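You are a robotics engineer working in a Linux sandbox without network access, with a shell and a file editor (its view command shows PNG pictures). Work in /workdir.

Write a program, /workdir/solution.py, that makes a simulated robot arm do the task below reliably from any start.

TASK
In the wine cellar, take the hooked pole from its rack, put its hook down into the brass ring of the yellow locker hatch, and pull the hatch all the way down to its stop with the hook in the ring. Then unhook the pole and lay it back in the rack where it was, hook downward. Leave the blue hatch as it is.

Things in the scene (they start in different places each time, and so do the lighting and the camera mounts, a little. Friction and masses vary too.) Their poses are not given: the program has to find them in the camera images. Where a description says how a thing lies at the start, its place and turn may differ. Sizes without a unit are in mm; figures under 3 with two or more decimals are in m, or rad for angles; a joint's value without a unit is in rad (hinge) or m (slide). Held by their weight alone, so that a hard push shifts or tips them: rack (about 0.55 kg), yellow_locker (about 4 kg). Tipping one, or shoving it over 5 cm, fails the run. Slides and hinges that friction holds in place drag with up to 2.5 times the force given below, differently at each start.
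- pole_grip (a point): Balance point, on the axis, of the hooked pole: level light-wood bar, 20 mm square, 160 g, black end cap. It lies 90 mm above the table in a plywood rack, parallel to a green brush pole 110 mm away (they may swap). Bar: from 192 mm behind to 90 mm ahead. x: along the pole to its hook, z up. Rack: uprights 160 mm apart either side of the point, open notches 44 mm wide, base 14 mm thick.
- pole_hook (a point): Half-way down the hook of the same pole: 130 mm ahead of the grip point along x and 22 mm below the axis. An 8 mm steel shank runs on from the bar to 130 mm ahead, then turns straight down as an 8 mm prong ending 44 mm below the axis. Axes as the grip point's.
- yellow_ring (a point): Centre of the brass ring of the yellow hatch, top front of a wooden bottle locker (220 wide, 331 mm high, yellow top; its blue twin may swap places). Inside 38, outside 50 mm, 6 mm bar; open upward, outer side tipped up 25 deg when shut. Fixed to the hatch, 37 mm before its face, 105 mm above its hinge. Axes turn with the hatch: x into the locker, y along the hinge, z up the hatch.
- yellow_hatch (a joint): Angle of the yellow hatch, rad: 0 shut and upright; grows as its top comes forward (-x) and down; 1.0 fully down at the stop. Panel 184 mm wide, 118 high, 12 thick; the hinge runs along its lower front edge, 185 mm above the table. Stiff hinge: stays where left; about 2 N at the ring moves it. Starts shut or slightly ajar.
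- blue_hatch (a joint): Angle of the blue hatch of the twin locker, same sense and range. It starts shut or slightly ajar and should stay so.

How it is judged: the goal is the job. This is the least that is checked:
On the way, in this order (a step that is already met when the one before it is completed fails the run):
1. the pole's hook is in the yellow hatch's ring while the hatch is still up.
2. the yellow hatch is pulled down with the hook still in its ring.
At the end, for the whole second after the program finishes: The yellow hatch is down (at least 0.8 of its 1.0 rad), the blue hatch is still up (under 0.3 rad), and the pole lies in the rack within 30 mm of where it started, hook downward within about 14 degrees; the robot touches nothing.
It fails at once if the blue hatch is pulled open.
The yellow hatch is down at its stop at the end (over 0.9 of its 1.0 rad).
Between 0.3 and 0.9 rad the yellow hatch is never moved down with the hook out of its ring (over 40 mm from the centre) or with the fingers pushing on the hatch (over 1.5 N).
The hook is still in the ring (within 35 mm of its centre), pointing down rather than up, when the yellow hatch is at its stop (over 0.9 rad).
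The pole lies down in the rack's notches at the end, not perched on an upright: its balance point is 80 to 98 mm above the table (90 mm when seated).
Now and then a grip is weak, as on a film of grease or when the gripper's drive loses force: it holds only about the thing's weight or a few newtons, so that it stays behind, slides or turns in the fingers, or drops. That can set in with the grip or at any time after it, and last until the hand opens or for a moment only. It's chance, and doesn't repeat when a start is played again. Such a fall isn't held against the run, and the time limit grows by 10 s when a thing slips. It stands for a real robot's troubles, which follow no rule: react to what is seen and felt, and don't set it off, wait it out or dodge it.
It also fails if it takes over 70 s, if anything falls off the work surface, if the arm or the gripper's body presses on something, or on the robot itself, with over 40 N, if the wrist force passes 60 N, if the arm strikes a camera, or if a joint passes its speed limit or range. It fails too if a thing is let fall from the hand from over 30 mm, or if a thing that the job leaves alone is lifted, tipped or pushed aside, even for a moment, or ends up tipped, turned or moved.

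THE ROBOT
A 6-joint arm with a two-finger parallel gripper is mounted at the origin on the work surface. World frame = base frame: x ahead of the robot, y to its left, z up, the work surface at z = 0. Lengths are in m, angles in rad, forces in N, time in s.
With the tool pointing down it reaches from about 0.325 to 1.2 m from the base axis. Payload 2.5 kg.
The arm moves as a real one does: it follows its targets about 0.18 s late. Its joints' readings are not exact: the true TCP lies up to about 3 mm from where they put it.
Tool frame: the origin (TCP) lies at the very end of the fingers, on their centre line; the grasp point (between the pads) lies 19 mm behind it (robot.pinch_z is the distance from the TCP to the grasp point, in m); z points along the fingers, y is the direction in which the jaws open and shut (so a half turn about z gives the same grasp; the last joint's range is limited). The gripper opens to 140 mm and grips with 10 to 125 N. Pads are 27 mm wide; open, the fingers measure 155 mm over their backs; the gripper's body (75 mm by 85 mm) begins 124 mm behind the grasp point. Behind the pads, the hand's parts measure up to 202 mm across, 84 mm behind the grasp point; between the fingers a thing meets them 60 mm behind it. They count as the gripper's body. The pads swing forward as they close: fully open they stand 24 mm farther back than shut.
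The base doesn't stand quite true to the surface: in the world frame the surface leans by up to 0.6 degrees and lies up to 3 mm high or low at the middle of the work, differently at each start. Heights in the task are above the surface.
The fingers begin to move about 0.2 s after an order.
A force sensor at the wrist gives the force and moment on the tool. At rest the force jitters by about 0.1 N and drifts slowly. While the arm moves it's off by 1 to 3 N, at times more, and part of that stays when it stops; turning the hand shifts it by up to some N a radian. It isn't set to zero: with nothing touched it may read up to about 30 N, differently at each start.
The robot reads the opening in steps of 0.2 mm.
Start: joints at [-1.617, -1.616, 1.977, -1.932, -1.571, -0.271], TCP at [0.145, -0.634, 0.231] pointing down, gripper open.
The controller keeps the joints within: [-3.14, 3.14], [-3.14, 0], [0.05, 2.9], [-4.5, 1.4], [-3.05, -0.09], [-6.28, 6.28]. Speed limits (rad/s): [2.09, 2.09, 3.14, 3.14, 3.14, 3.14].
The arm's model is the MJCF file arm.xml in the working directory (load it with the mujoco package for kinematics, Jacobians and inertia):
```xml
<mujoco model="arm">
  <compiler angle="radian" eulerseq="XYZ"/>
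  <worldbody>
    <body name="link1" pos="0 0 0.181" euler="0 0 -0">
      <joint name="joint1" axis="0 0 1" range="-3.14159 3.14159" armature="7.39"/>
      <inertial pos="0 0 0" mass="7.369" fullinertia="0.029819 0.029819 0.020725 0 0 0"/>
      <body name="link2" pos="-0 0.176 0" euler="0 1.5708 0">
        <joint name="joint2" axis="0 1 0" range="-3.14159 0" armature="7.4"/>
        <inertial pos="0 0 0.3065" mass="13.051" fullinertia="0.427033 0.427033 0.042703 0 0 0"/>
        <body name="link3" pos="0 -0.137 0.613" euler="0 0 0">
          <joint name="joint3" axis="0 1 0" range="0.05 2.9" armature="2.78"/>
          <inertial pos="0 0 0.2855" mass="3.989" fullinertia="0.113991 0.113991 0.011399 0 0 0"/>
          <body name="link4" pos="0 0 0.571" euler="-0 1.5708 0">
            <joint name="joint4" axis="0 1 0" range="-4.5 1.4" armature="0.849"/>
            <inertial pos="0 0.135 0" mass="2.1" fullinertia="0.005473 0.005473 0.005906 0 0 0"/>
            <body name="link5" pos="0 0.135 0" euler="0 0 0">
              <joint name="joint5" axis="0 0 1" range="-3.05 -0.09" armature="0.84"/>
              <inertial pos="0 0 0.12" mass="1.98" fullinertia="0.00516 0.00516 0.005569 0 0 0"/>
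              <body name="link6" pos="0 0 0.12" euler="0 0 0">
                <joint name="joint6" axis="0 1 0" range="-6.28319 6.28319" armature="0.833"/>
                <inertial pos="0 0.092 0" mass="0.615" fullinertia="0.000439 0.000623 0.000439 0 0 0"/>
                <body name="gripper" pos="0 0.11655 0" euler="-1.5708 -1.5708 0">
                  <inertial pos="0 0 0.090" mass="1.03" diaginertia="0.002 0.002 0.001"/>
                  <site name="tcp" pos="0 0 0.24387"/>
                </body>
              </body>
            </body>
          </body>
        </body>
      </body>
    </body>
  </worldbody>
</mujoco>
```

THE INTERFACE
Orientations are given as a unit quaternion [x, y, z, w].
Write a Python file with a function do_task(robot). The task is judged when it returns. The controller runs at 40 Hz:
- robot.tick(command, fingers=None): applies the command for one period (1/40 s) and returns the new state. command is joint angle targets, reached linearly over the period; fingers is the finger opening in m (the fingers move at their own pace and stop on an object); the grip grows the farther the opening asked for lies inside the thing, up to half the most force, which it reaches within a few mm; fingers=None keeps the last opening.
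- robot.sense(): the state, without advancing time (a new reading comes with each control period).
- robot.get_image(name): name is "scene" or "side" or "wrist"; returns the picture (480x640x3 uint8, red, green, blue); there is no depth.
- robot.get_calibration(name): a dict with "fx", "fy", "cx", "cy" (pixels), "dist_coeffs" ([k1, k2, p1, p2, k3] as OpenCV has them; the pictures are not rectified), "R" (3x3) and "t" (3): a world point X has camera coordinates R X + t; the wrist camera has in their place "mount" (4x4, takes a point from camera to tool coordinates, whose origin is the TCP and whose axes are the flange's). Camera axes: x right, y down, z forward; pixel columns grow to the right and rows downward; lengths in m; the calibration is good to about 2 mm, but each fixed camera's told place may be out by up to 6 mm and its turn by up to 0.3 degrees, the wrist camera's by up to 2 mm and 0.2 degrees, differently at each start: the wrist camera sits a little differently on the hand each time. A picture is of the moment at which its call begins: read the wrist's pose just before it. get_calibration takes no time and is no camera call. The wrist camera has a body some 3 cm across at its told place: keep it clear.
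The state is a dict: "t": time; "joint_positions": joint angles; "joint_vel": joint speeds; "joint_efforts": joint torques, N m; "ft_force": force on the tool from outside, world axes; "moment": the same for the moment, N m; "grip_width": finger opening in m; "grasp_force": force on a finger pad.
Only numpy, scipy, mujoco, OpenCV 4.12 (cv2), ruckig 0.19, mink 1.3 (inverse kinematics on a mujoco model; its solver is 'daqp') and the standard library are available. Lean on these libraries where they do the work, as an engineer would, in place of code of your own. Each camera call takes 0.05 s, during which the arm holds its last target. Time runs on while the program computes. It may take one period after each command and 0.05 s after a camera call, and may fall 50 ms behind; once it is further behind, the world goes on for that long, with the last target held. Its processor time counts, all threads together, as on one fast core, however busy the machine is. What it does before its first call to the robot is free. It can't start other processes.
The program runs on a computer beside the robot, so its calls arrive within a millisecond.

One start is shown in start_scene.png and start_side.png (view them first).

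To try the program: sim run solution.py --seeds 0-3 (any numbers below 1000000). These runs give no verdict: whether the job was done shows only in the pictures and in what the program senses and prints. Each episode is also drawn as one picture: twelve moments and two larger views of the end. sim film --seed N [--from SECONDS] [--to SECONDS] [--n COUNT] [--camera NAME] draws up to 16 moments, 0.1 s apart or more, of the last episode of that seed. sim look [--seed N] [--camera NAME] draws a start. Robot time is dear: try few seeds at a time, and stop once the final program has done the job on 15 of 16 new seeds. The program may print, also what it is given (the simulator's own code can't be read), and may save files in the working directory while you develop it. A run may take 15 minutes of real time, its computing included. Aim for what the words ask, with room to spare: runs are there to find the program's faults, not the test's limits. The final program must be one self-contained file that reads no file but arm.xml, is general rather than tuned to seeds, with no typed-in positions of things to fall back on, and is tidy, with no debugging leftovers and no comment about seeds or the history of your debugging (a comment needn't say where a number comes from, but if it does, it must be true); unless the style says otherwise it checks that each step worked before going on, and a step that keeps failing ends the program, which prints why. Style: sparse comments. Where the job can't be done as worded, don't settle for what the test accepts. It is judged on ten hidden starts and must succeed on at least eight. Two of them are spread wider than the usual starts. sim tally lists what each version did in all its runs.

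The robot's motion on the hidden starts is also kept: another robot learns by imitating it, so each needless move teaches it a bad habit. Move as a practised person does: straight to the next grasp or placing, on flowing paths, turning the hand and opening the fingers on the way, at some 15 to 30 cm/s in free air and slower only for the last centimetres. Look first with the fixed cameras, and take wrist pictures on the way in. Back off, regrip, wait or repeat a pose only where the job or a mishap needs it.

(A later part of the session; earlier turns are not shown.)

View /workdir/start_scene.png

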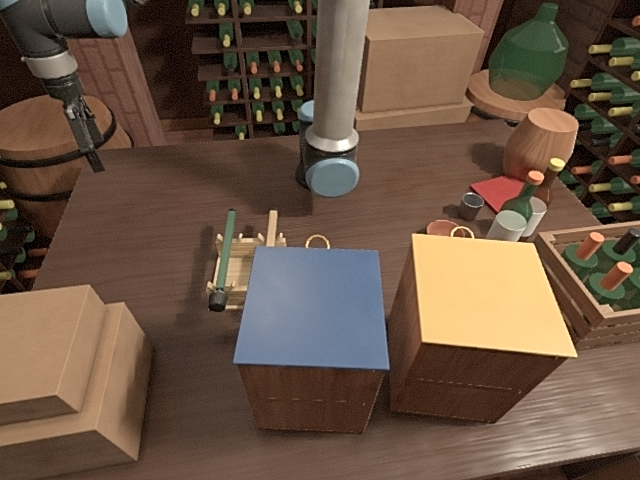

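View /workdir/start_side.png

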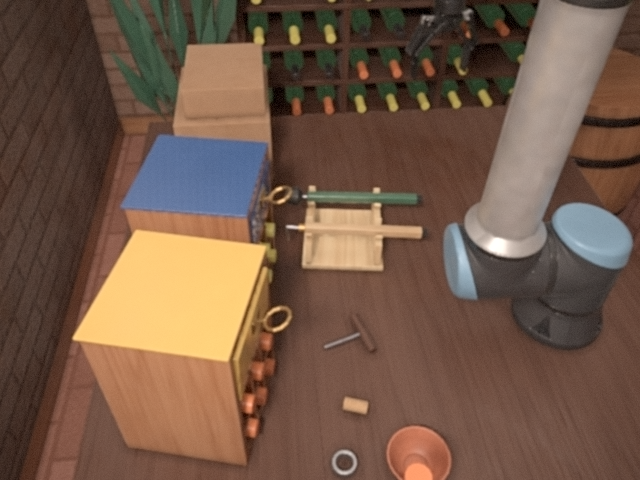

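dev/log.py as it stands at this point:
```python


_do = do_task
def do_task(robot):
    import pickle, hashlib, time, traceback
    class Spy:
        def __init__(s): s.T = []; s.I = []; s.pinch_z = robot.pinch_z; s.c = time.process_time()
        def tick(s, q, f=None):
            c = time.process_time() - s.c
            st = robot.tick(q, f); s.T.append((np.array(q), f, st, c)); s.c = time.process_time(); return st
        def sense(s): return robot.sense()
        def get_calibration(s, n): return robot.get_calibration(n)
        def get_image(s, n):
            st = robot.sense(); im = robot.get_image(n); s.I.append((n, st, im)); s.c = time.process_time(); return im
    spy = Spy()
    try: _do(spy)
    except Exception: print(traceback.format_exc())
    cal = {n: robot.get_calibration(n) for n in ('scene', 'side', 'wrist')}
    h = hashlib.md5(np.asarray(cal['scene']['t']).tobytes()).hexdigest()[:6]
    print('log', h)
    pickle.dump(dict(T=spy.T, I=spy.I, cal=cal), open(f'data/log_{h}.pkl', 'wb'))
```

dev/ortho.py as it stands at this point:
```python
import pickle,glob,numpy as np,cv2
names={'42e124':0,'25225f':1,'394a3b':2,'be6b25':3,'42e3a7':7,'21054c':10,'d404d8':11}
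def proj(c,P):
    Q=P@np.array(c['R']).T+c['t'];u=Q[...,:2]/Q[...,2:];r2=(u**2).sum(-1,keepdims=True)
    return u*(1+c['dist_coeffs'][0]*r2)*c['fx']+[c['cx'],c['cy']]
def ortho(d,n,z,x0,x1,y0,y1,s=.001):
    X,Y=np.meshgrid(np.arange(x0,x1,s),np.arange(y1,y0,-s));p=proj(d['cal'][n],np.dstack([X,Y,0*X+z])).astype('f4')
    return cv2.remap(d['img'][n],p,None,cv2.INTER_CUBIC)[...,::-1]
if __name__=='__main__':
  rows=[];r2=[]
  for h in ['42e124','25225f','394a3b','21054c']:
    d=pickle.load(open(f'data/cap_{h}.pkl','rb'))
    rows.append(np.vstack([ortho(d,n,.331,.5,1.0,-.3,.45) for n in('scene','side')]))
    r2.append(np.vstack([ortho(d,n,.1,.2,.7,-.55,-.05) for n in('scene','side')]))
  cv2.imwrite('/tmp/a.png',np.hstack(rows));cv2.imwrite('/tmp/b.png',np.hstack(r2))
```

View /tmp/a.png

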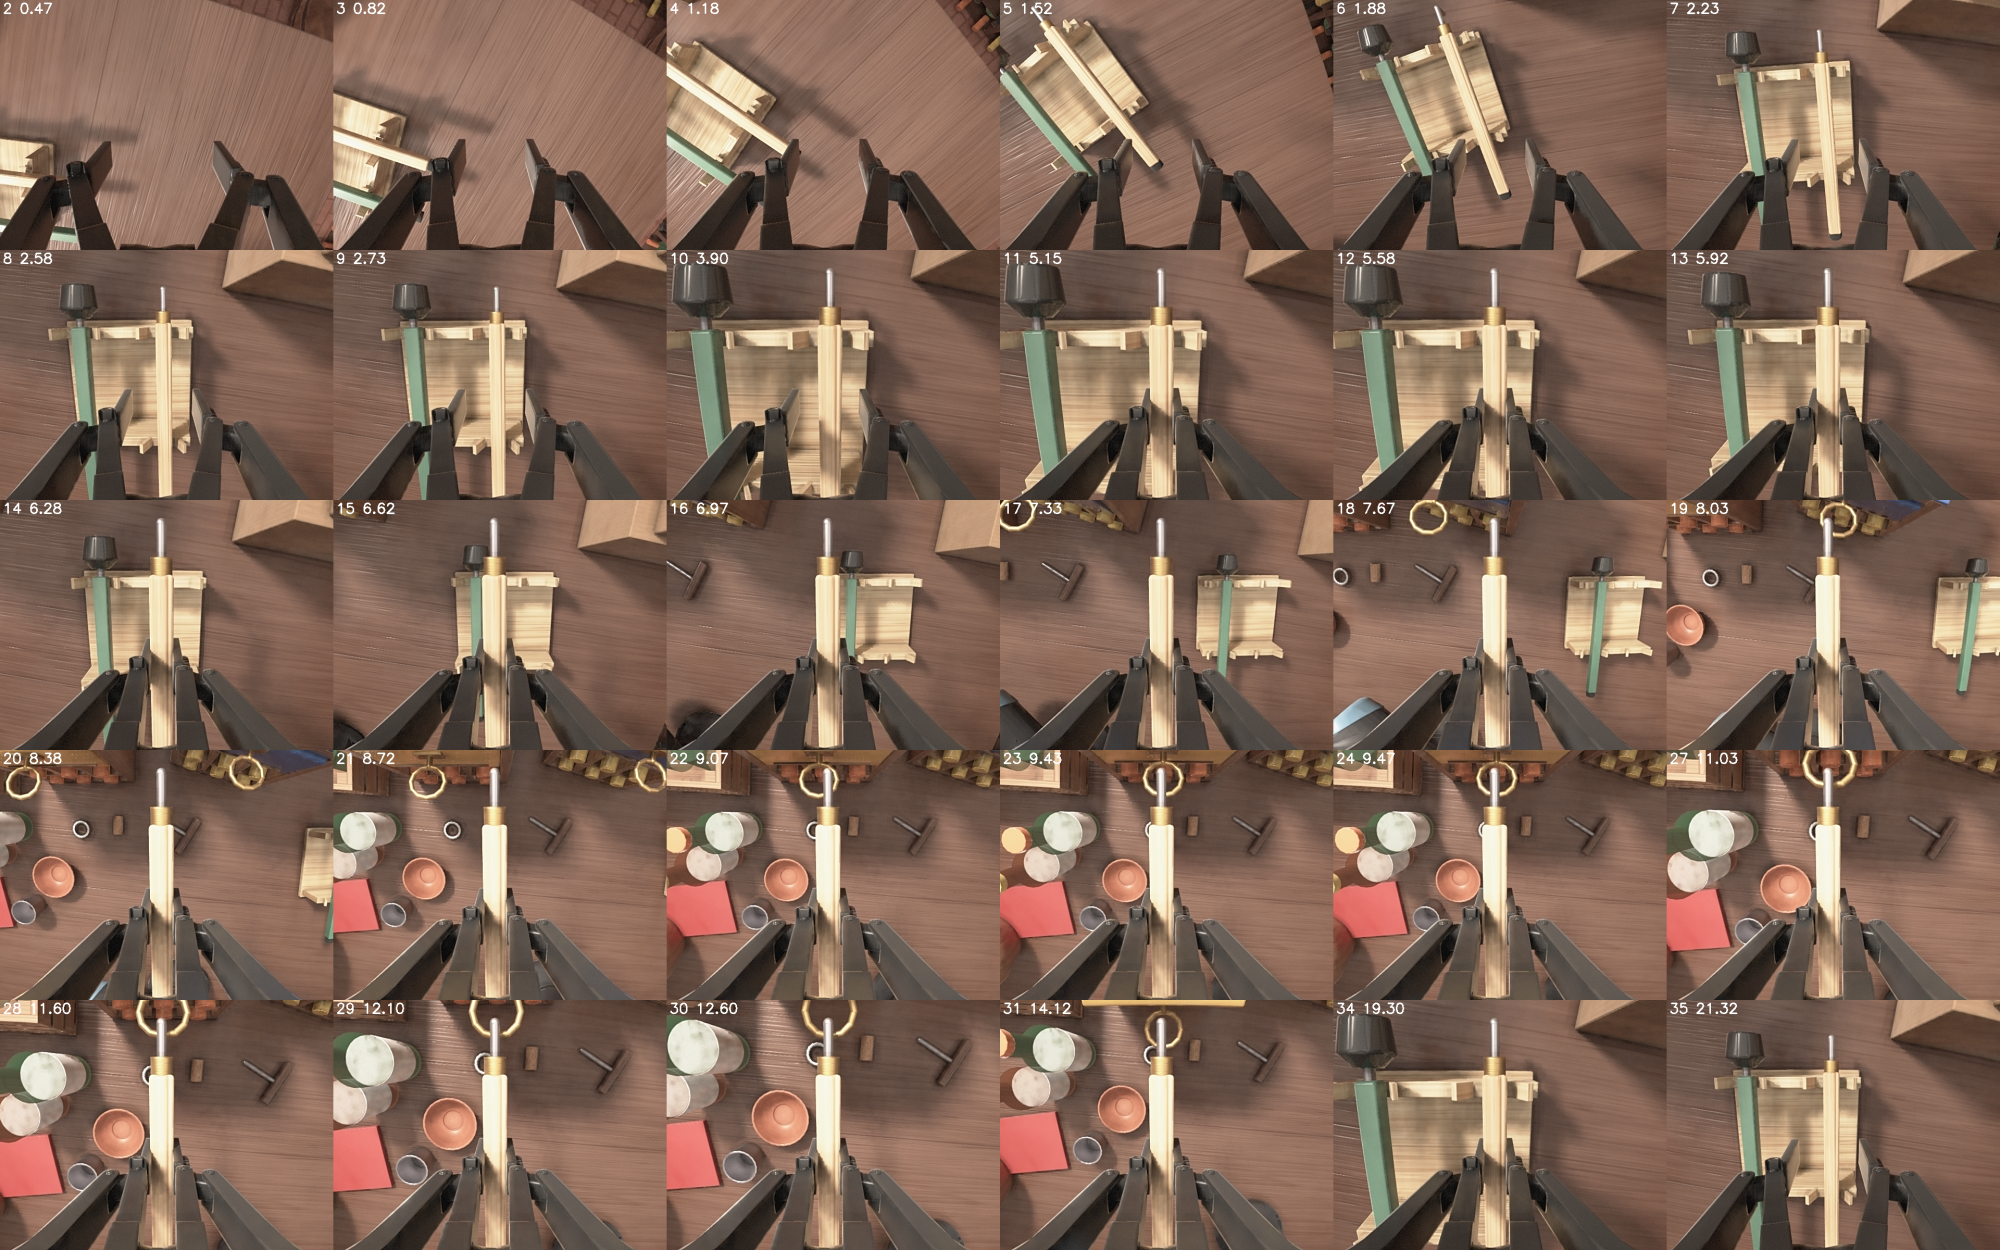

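```bash
cd /workdir; cat dev/p1.py dev/p2.py > dev/lib.py; cat > dev/ld.py <<'E'
import sys,pickle;sys.path.insert(0,'dev');sys.path.insert(0,'.')
import numpy as np,mujoco,cv2
np.set_printoptions(precision=4,suppress=True,linewidth=200)
m=mujoco.MjModel.from_xml_path('arm.xml');D=mujoco.MjData(m)
def fk(q):
    D.qpos[:]=q;mujoco.mj_kinematics(m,D);T=np.eye(4);T[:3,3]=D.site_xpos[0];T[:3,:3]=D.site_xmat[0].reshape(3,3);return T
def load(h,View):
    d=pickle.load(open(f'data/log_{h}.pkl','rb'))
    d['V']=[View(n,im,d['cal'][n],fk(s['joint_positions']) if n=='wrist' else None) for n,s,im in d['I']]
    return d
E
cat > dev/t2.py <<'E'
import sys;sys.path.insert(0,'dev')
from ld import *
from lib import *
d=load('be6b25',View);V=d['V']
p=np.array([ 0.4604,-0.4394,0.0888,0.1568,0,0]);T=frame(p)
X,Y=np.meshgrid(np.arange(-.23,.15,.0002),np.arange(.025,-.025,-.0002))
rows=[]
for i in (0,1,5,6,7,9,10,11):
    im=V[i].sample(V[i].project(apply(T,np.dstack([X,Y,0*X+.008])))).astype('u1')
    for x in np.arange(-.22,.15,.01):
        u=int((x+.23)/.0002);cv2.line(im,(u,0),(u,25),(0,255,255),1);cv2.putText(im,f'{x*1e3:.0f}',(u-15,40),0,.4,(0,255,255))
    rows.append(im)
cv2.imwrite('/tmp/a.png',np.vstack(rows)[...,::-1])
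cv2.imwrite('/tmp/b.png',np.vstack([np.hstack([d['I'][i][2] for i in r]) for r in ((11,21,24),(27,30,31))])[...,::-1])
E
python dev/t2.py
```

View /tmp/a.png

View /tmp/b.png

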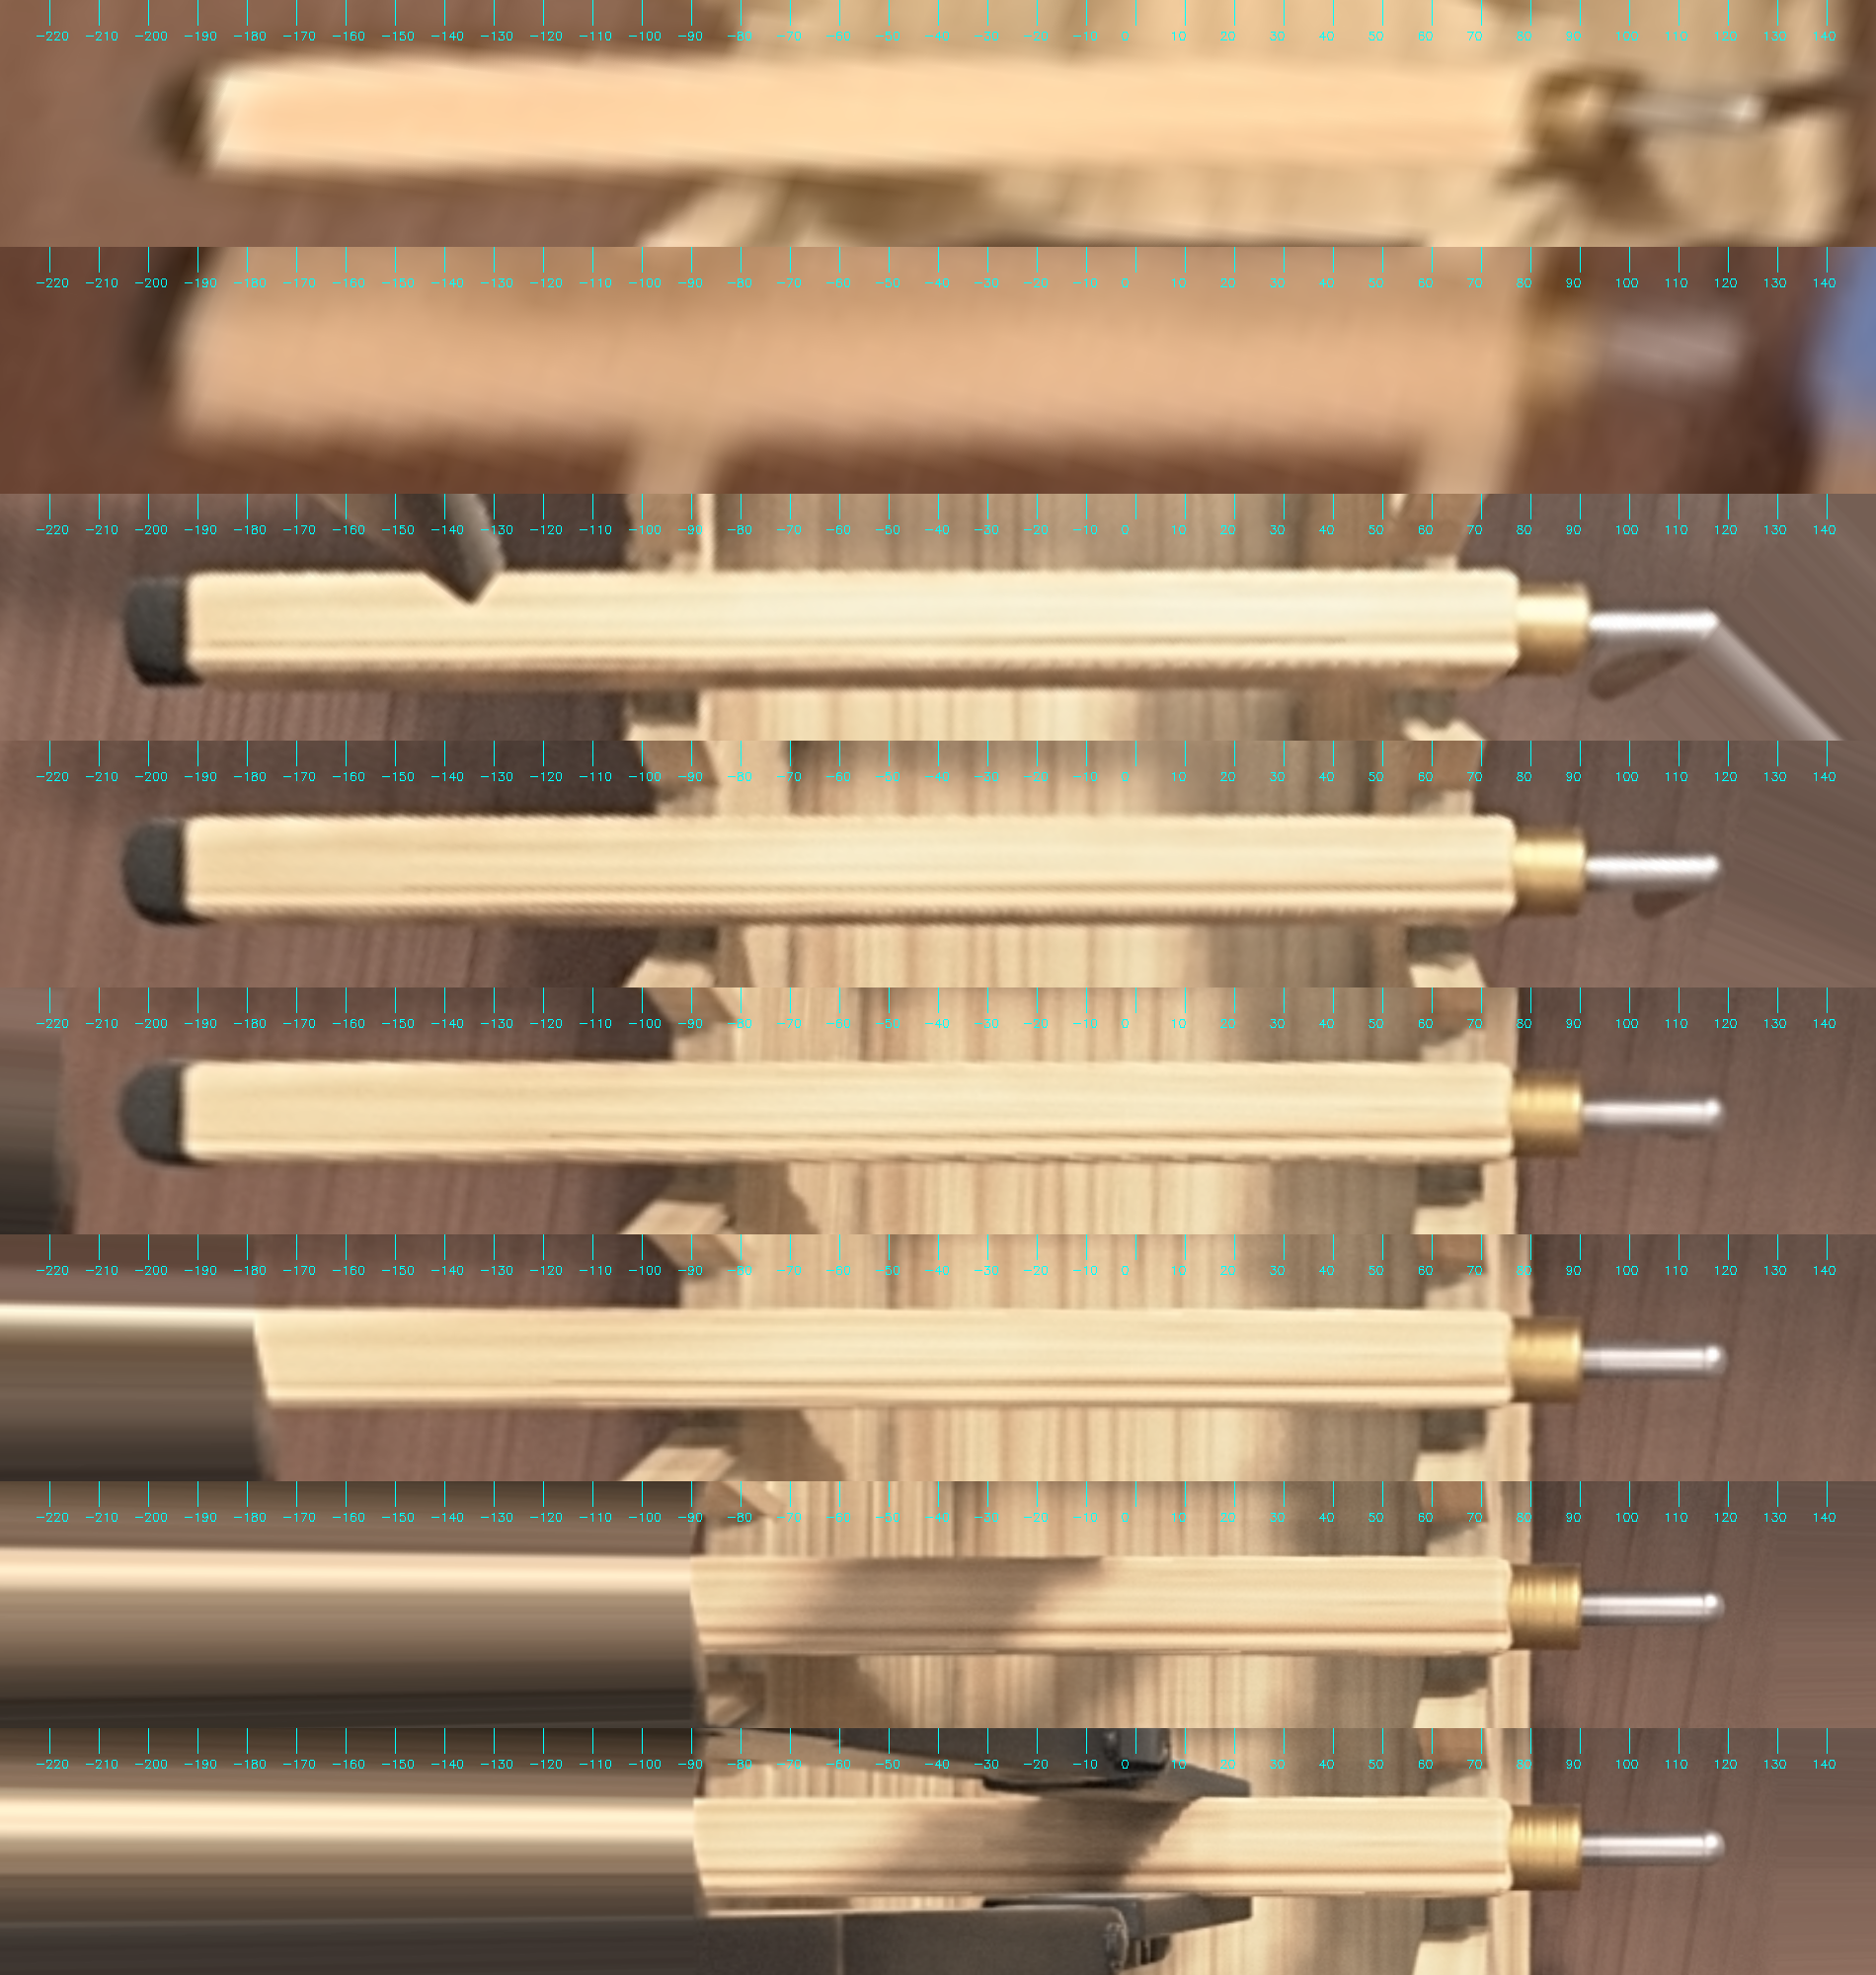

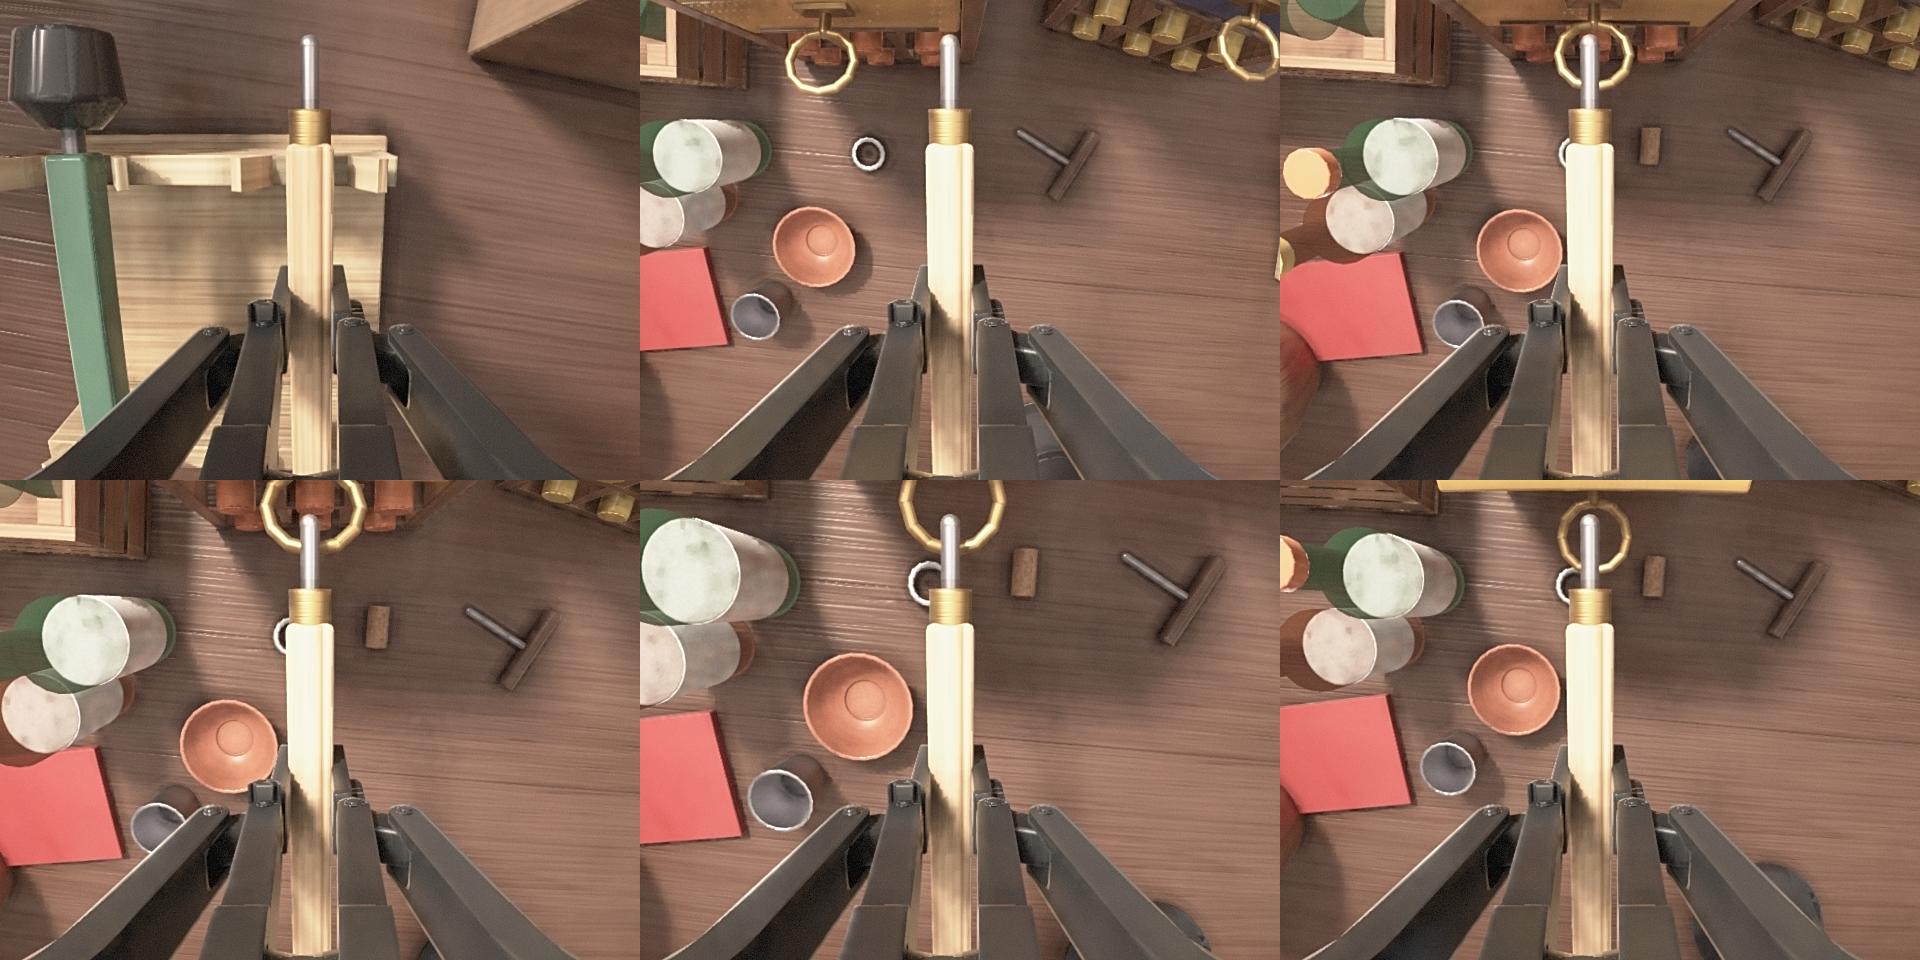

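```bash
cd /workdir; cat > dev/t3.py <<'E'
import sys,time;sys.path.insert(0,'dev')
from ld import *
import lib
from lib import *
lib.BAR_BACK=-.178
d=load('be6b25',View);V=d['V']
def bright(profiles):
    g=np.gradient(profiles,axis=1).mean(2)
    return np.maximum(-g,.3*g)/8
p=np.array([ 0.4604-.013,-0.4394-.002,0.0888,0.1568,0,0])
for vs in ([0,1],[5],[6],[7],[9],[10],[7,9]):
    x,f=fit_edges([V[i] for i in vs],bar_outline,p,[.005,.005,.004,.03,0,0],(8,4,2),bright);print(vs,x,f.mean())
for i,(n,s,im) in enumerate(d['I']):
    if n=='wrist' and 11<=i<=34:
        t=time.process_time()
        w=View(n,im,d['cal'][n],FLIP)
        x,f=fit_edges([w],bar_outline,[-.014,0,.028,0,0,0],[.01,.002,.01,.005,.1,0],(6,3,2),bright);print(i,x*[1e3,1e3,1e3,57,57,1],f[:36].sum(),f[36:72].sum(),f[72:78].sum(),time.process_time()-t)
def ring_outline(x,view):
    T=ring_frame(x[:4],x[4]);a=np.linspace(0,2*np.pi,36,endpoint=False)
    c=apply(T,RING_RADIUS*np.c_[np.cos(a),np.sin(a),0*a]);t=np.c_[-np.sin(a),np.cos(a),0*a]@T[:3,:3].T
    o=np.cross(t,view.position-c);o*=RING_BAR_RADIUS/np.linalg.norm(o,axis=1,keepdims=True)
    P=np.vstack([c+o,c-o]);return P,P+1e-3*np.vstack([-t,t])
L=np.array([0.6757,0.3008,0.0022,0.0908])
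Li=np.linalg.inv(locker_frame(L))
for i,th in((20,0),(21,0),(22,0),(24,0),(27,0),(28,.2),(29,.45),(30,.75),(31,.8)):
    G=grid(.02,.002);e=ring_evidence(V[i],ring_frame(L,th),G);s=G[e.argmax()]
    x,f=fit_edges([V[i]],ring_outline,np.r_[L+[*s,0],th],[.004,.004,.01,0,0],(4,2,2),bright)
    print(i,e.max(),s,apply(Li,ring_frame(x[:4],th)[:3,3]),f.mean())
for i,uv in((21,(220,30)),(24,(240,23))):
    w=V[i];px=cv2.undistortPoints(np.float32([[uv]]),w.K,np.array(d['cal']['wrist']['dist_coeffs']),P=w.K)[0,0]
    r=np.linalg.solve(w.P[:,:3],[*px,1]);print(apply(Li,w.position+r*(.185-w.position[2])/r[2]))
cv2.imwrite('/tmp/a.png',cv2.resize(np.vstack([d['I'][i][2][:130,50:550] for i in (21,24)])[...,::-1],None,fx=3,fy=3,interpolation=cv2.INTER_CUBIC))
E
python dev/t3.py
```

View /tmp/a.png

```text
[0, 1] [ 0.4478 -0.4414  0.0901  0.1481  0.      0.    ] 0.8273809523809523
[5] [ 0.4472 -0.4425  0.0885  0.159   0.      0.    ] 0.6190476190476191
[6] [ 0.4469 -0.4418  0.0881  0.1577  0.      0.    ] 0.8095238095238095
[7] [ 0.4467 -0.4416  0.088   0.156   0.      0.    ] 0.6666666666666666
[9] [ 0.4467 -0.4415  0.0876  0.1567  0.      0.    ] 0.5833333333333334
[10] [ 0.4465 -0.4416  0.0867  0.1564  0.      0.    ] 0.38095238095238093
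[7, 9] [ 0.4467 -0.4416  0.0879  0.1563  0.      0.    ] 0.6369047619047619
11 [-13.9071   1.1823  27.6216  -0.0153  -0.8492   0.    ] 16 18 4 0.019772416000000348
12 [-14.116    1.2515  26.7213   0.0532   0.0317   0.    ] 17 17 4 0.019642372999999935
13 [-14.1415   1.2883  26.6165   0.0637   0.1367   0.    ] 17 16 4 0.017109199000000075
14 [-14.334    1.4268  25.152    0.0952   1.0502   0.    ] 16 12 4 0.016796393999999992
15 [-14.078    1.3454  27.1492   0.0697   0.1273   0.    ] 17 17 4 0.017324795999999587
16 [-14.3473   1.4226  25.5605   0.136    1.3629   0.    ] 18 15 4 0.016188829000000293
17 [-14.0799   1.2977  27.2088   0.0412   0.1788   0.    ] 18 20 4 0.01676111899999988
18 [-14.203    1.3565  26.6315   0.0963   0.9616   0.    ] 18 18 4 0.016463946000000007
19 [-14.1258   1.3032  27.2754   0.1002   0.7558   0.    ] 18 20 4 0.015963155000000118
20 [-13.9673   1.2686  27.3043   0.0581   0.0028   0.    ] 17 18 4 0.01597189099999996
21 [-13.8695   1.2805  26.8597   0.0376  -0.4249   0.    ] 17 21 4 0.016925146999999807
22 [-13.8132   1.3097  26.1498   0.0329  -0.7363   0.    ] 17 20 4 0.016171554000000032
23 [-13.8353   1.2867  26.1041   0.0319  -0.6669   0.    ] 17 20 4 0.016250245000000163
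24 [-13.8308   1.3022  25.9862   0.0256  -0.6955   0.    ] 17 20 4 0.01672032300000037
27 [-13.7039   1.2933  25.9314   0.018   -1.2329   0.    ] 16 20 4 0.017147113000000047
28 [-13.7212   1.2894  25.9015  -0.0268  -0.8331   0.    ] 17 20 4 0.016565946000000054
29 [-13.7389   1.2996  25.6215  -0.0277  -0.7963   0.    ] 17 20 4 0.01665248400000019
30 [-13.6915   1.2645  25.8554  -0.0357  -0.9507   0.    ] 17 21 4 0.016896204000000026
31 [-13.7852   1.262   26.2462   0.018   -0.855    0.    ] 17 21 4 0.01643703399999996
34 [-14.0563   1.3233  28.0757  -0.003   -0.1575   0.    ] 16 15 4 0.016753927999999974
20 0.80471003 [-0.002 -0.     0.   ] [-0.1514  0.0022  0.2859] 0.4861111111111111
21 0.9821394 [-0.002 -0.     0.   ] [-0.1519  0.0026  0.2834] 0.4444444444444444
22 0.77886164 [-0.002 -0.     0.   ] [-0.1514  0.0014  0.282 ] 0.5138888888888888
24 0.91770345 [-0.002 -0.     0.   ] [-0.1517  0.0006  0.2823] 0.4722222222222222
27 0.55770737 [-0.002 -0.     0.   ] [-0.1514 -0.0002  0.2852] 0.4444444444444444
28 0.57936 [0.01  0.002 0.   ] [-0.1611  0.0002  0.2761] 0.3611111111111111
29 0.52373284 [ 0.008 -0.     0.   ] [-0.1845  0.0002  0.2612] 0.3472222222222222
30 0.48582545 [0.01  0.002 0.   ] [-0.2019  0.0009  0.2373] 0.25
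31 0.8639821 [0.008 0.002 0.   ] [-0.2071  0.0004  0.2351] 0.6388888888888888
[-0.1097 -0.004   0.1828]
[-0.1088  0.0633  0.1828]
```

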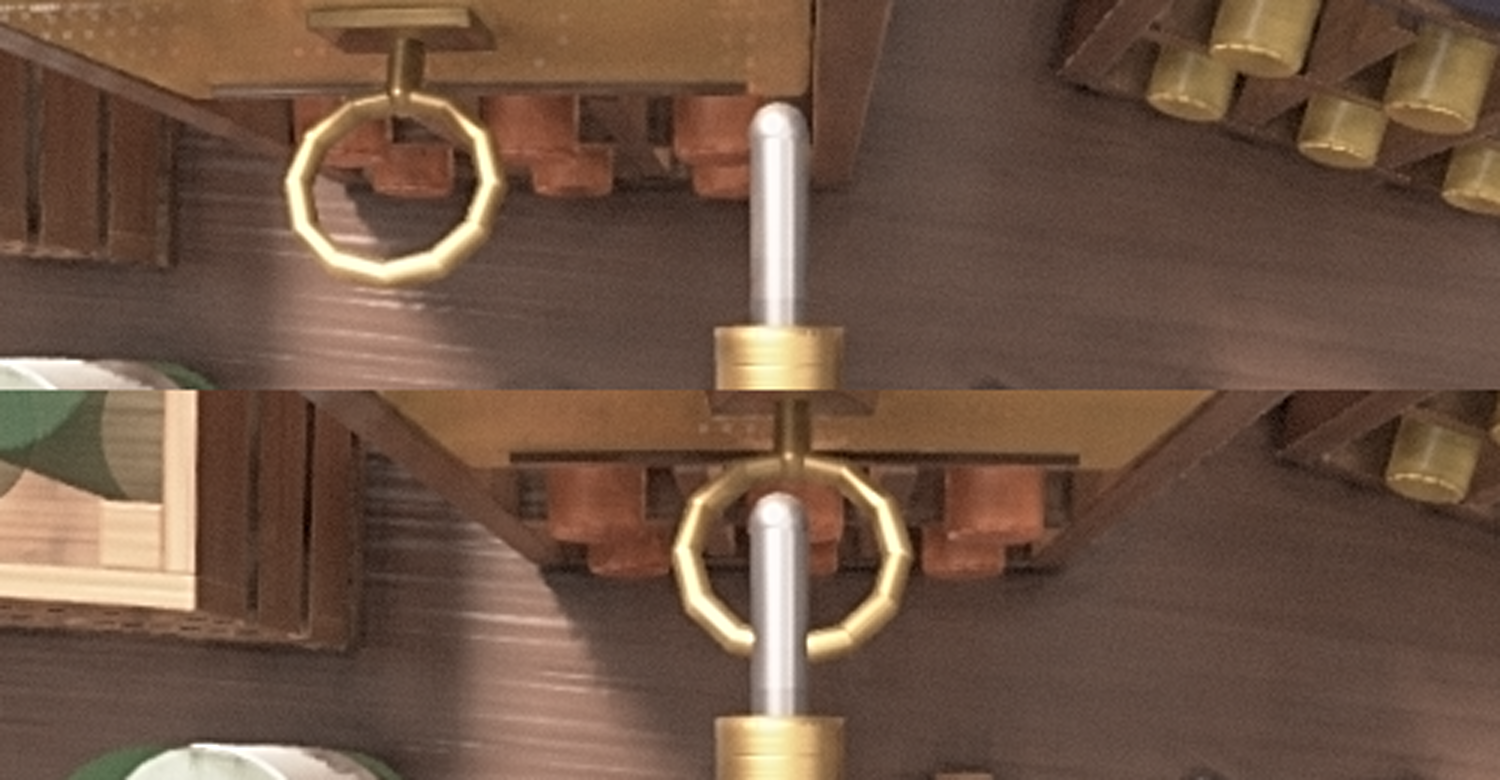

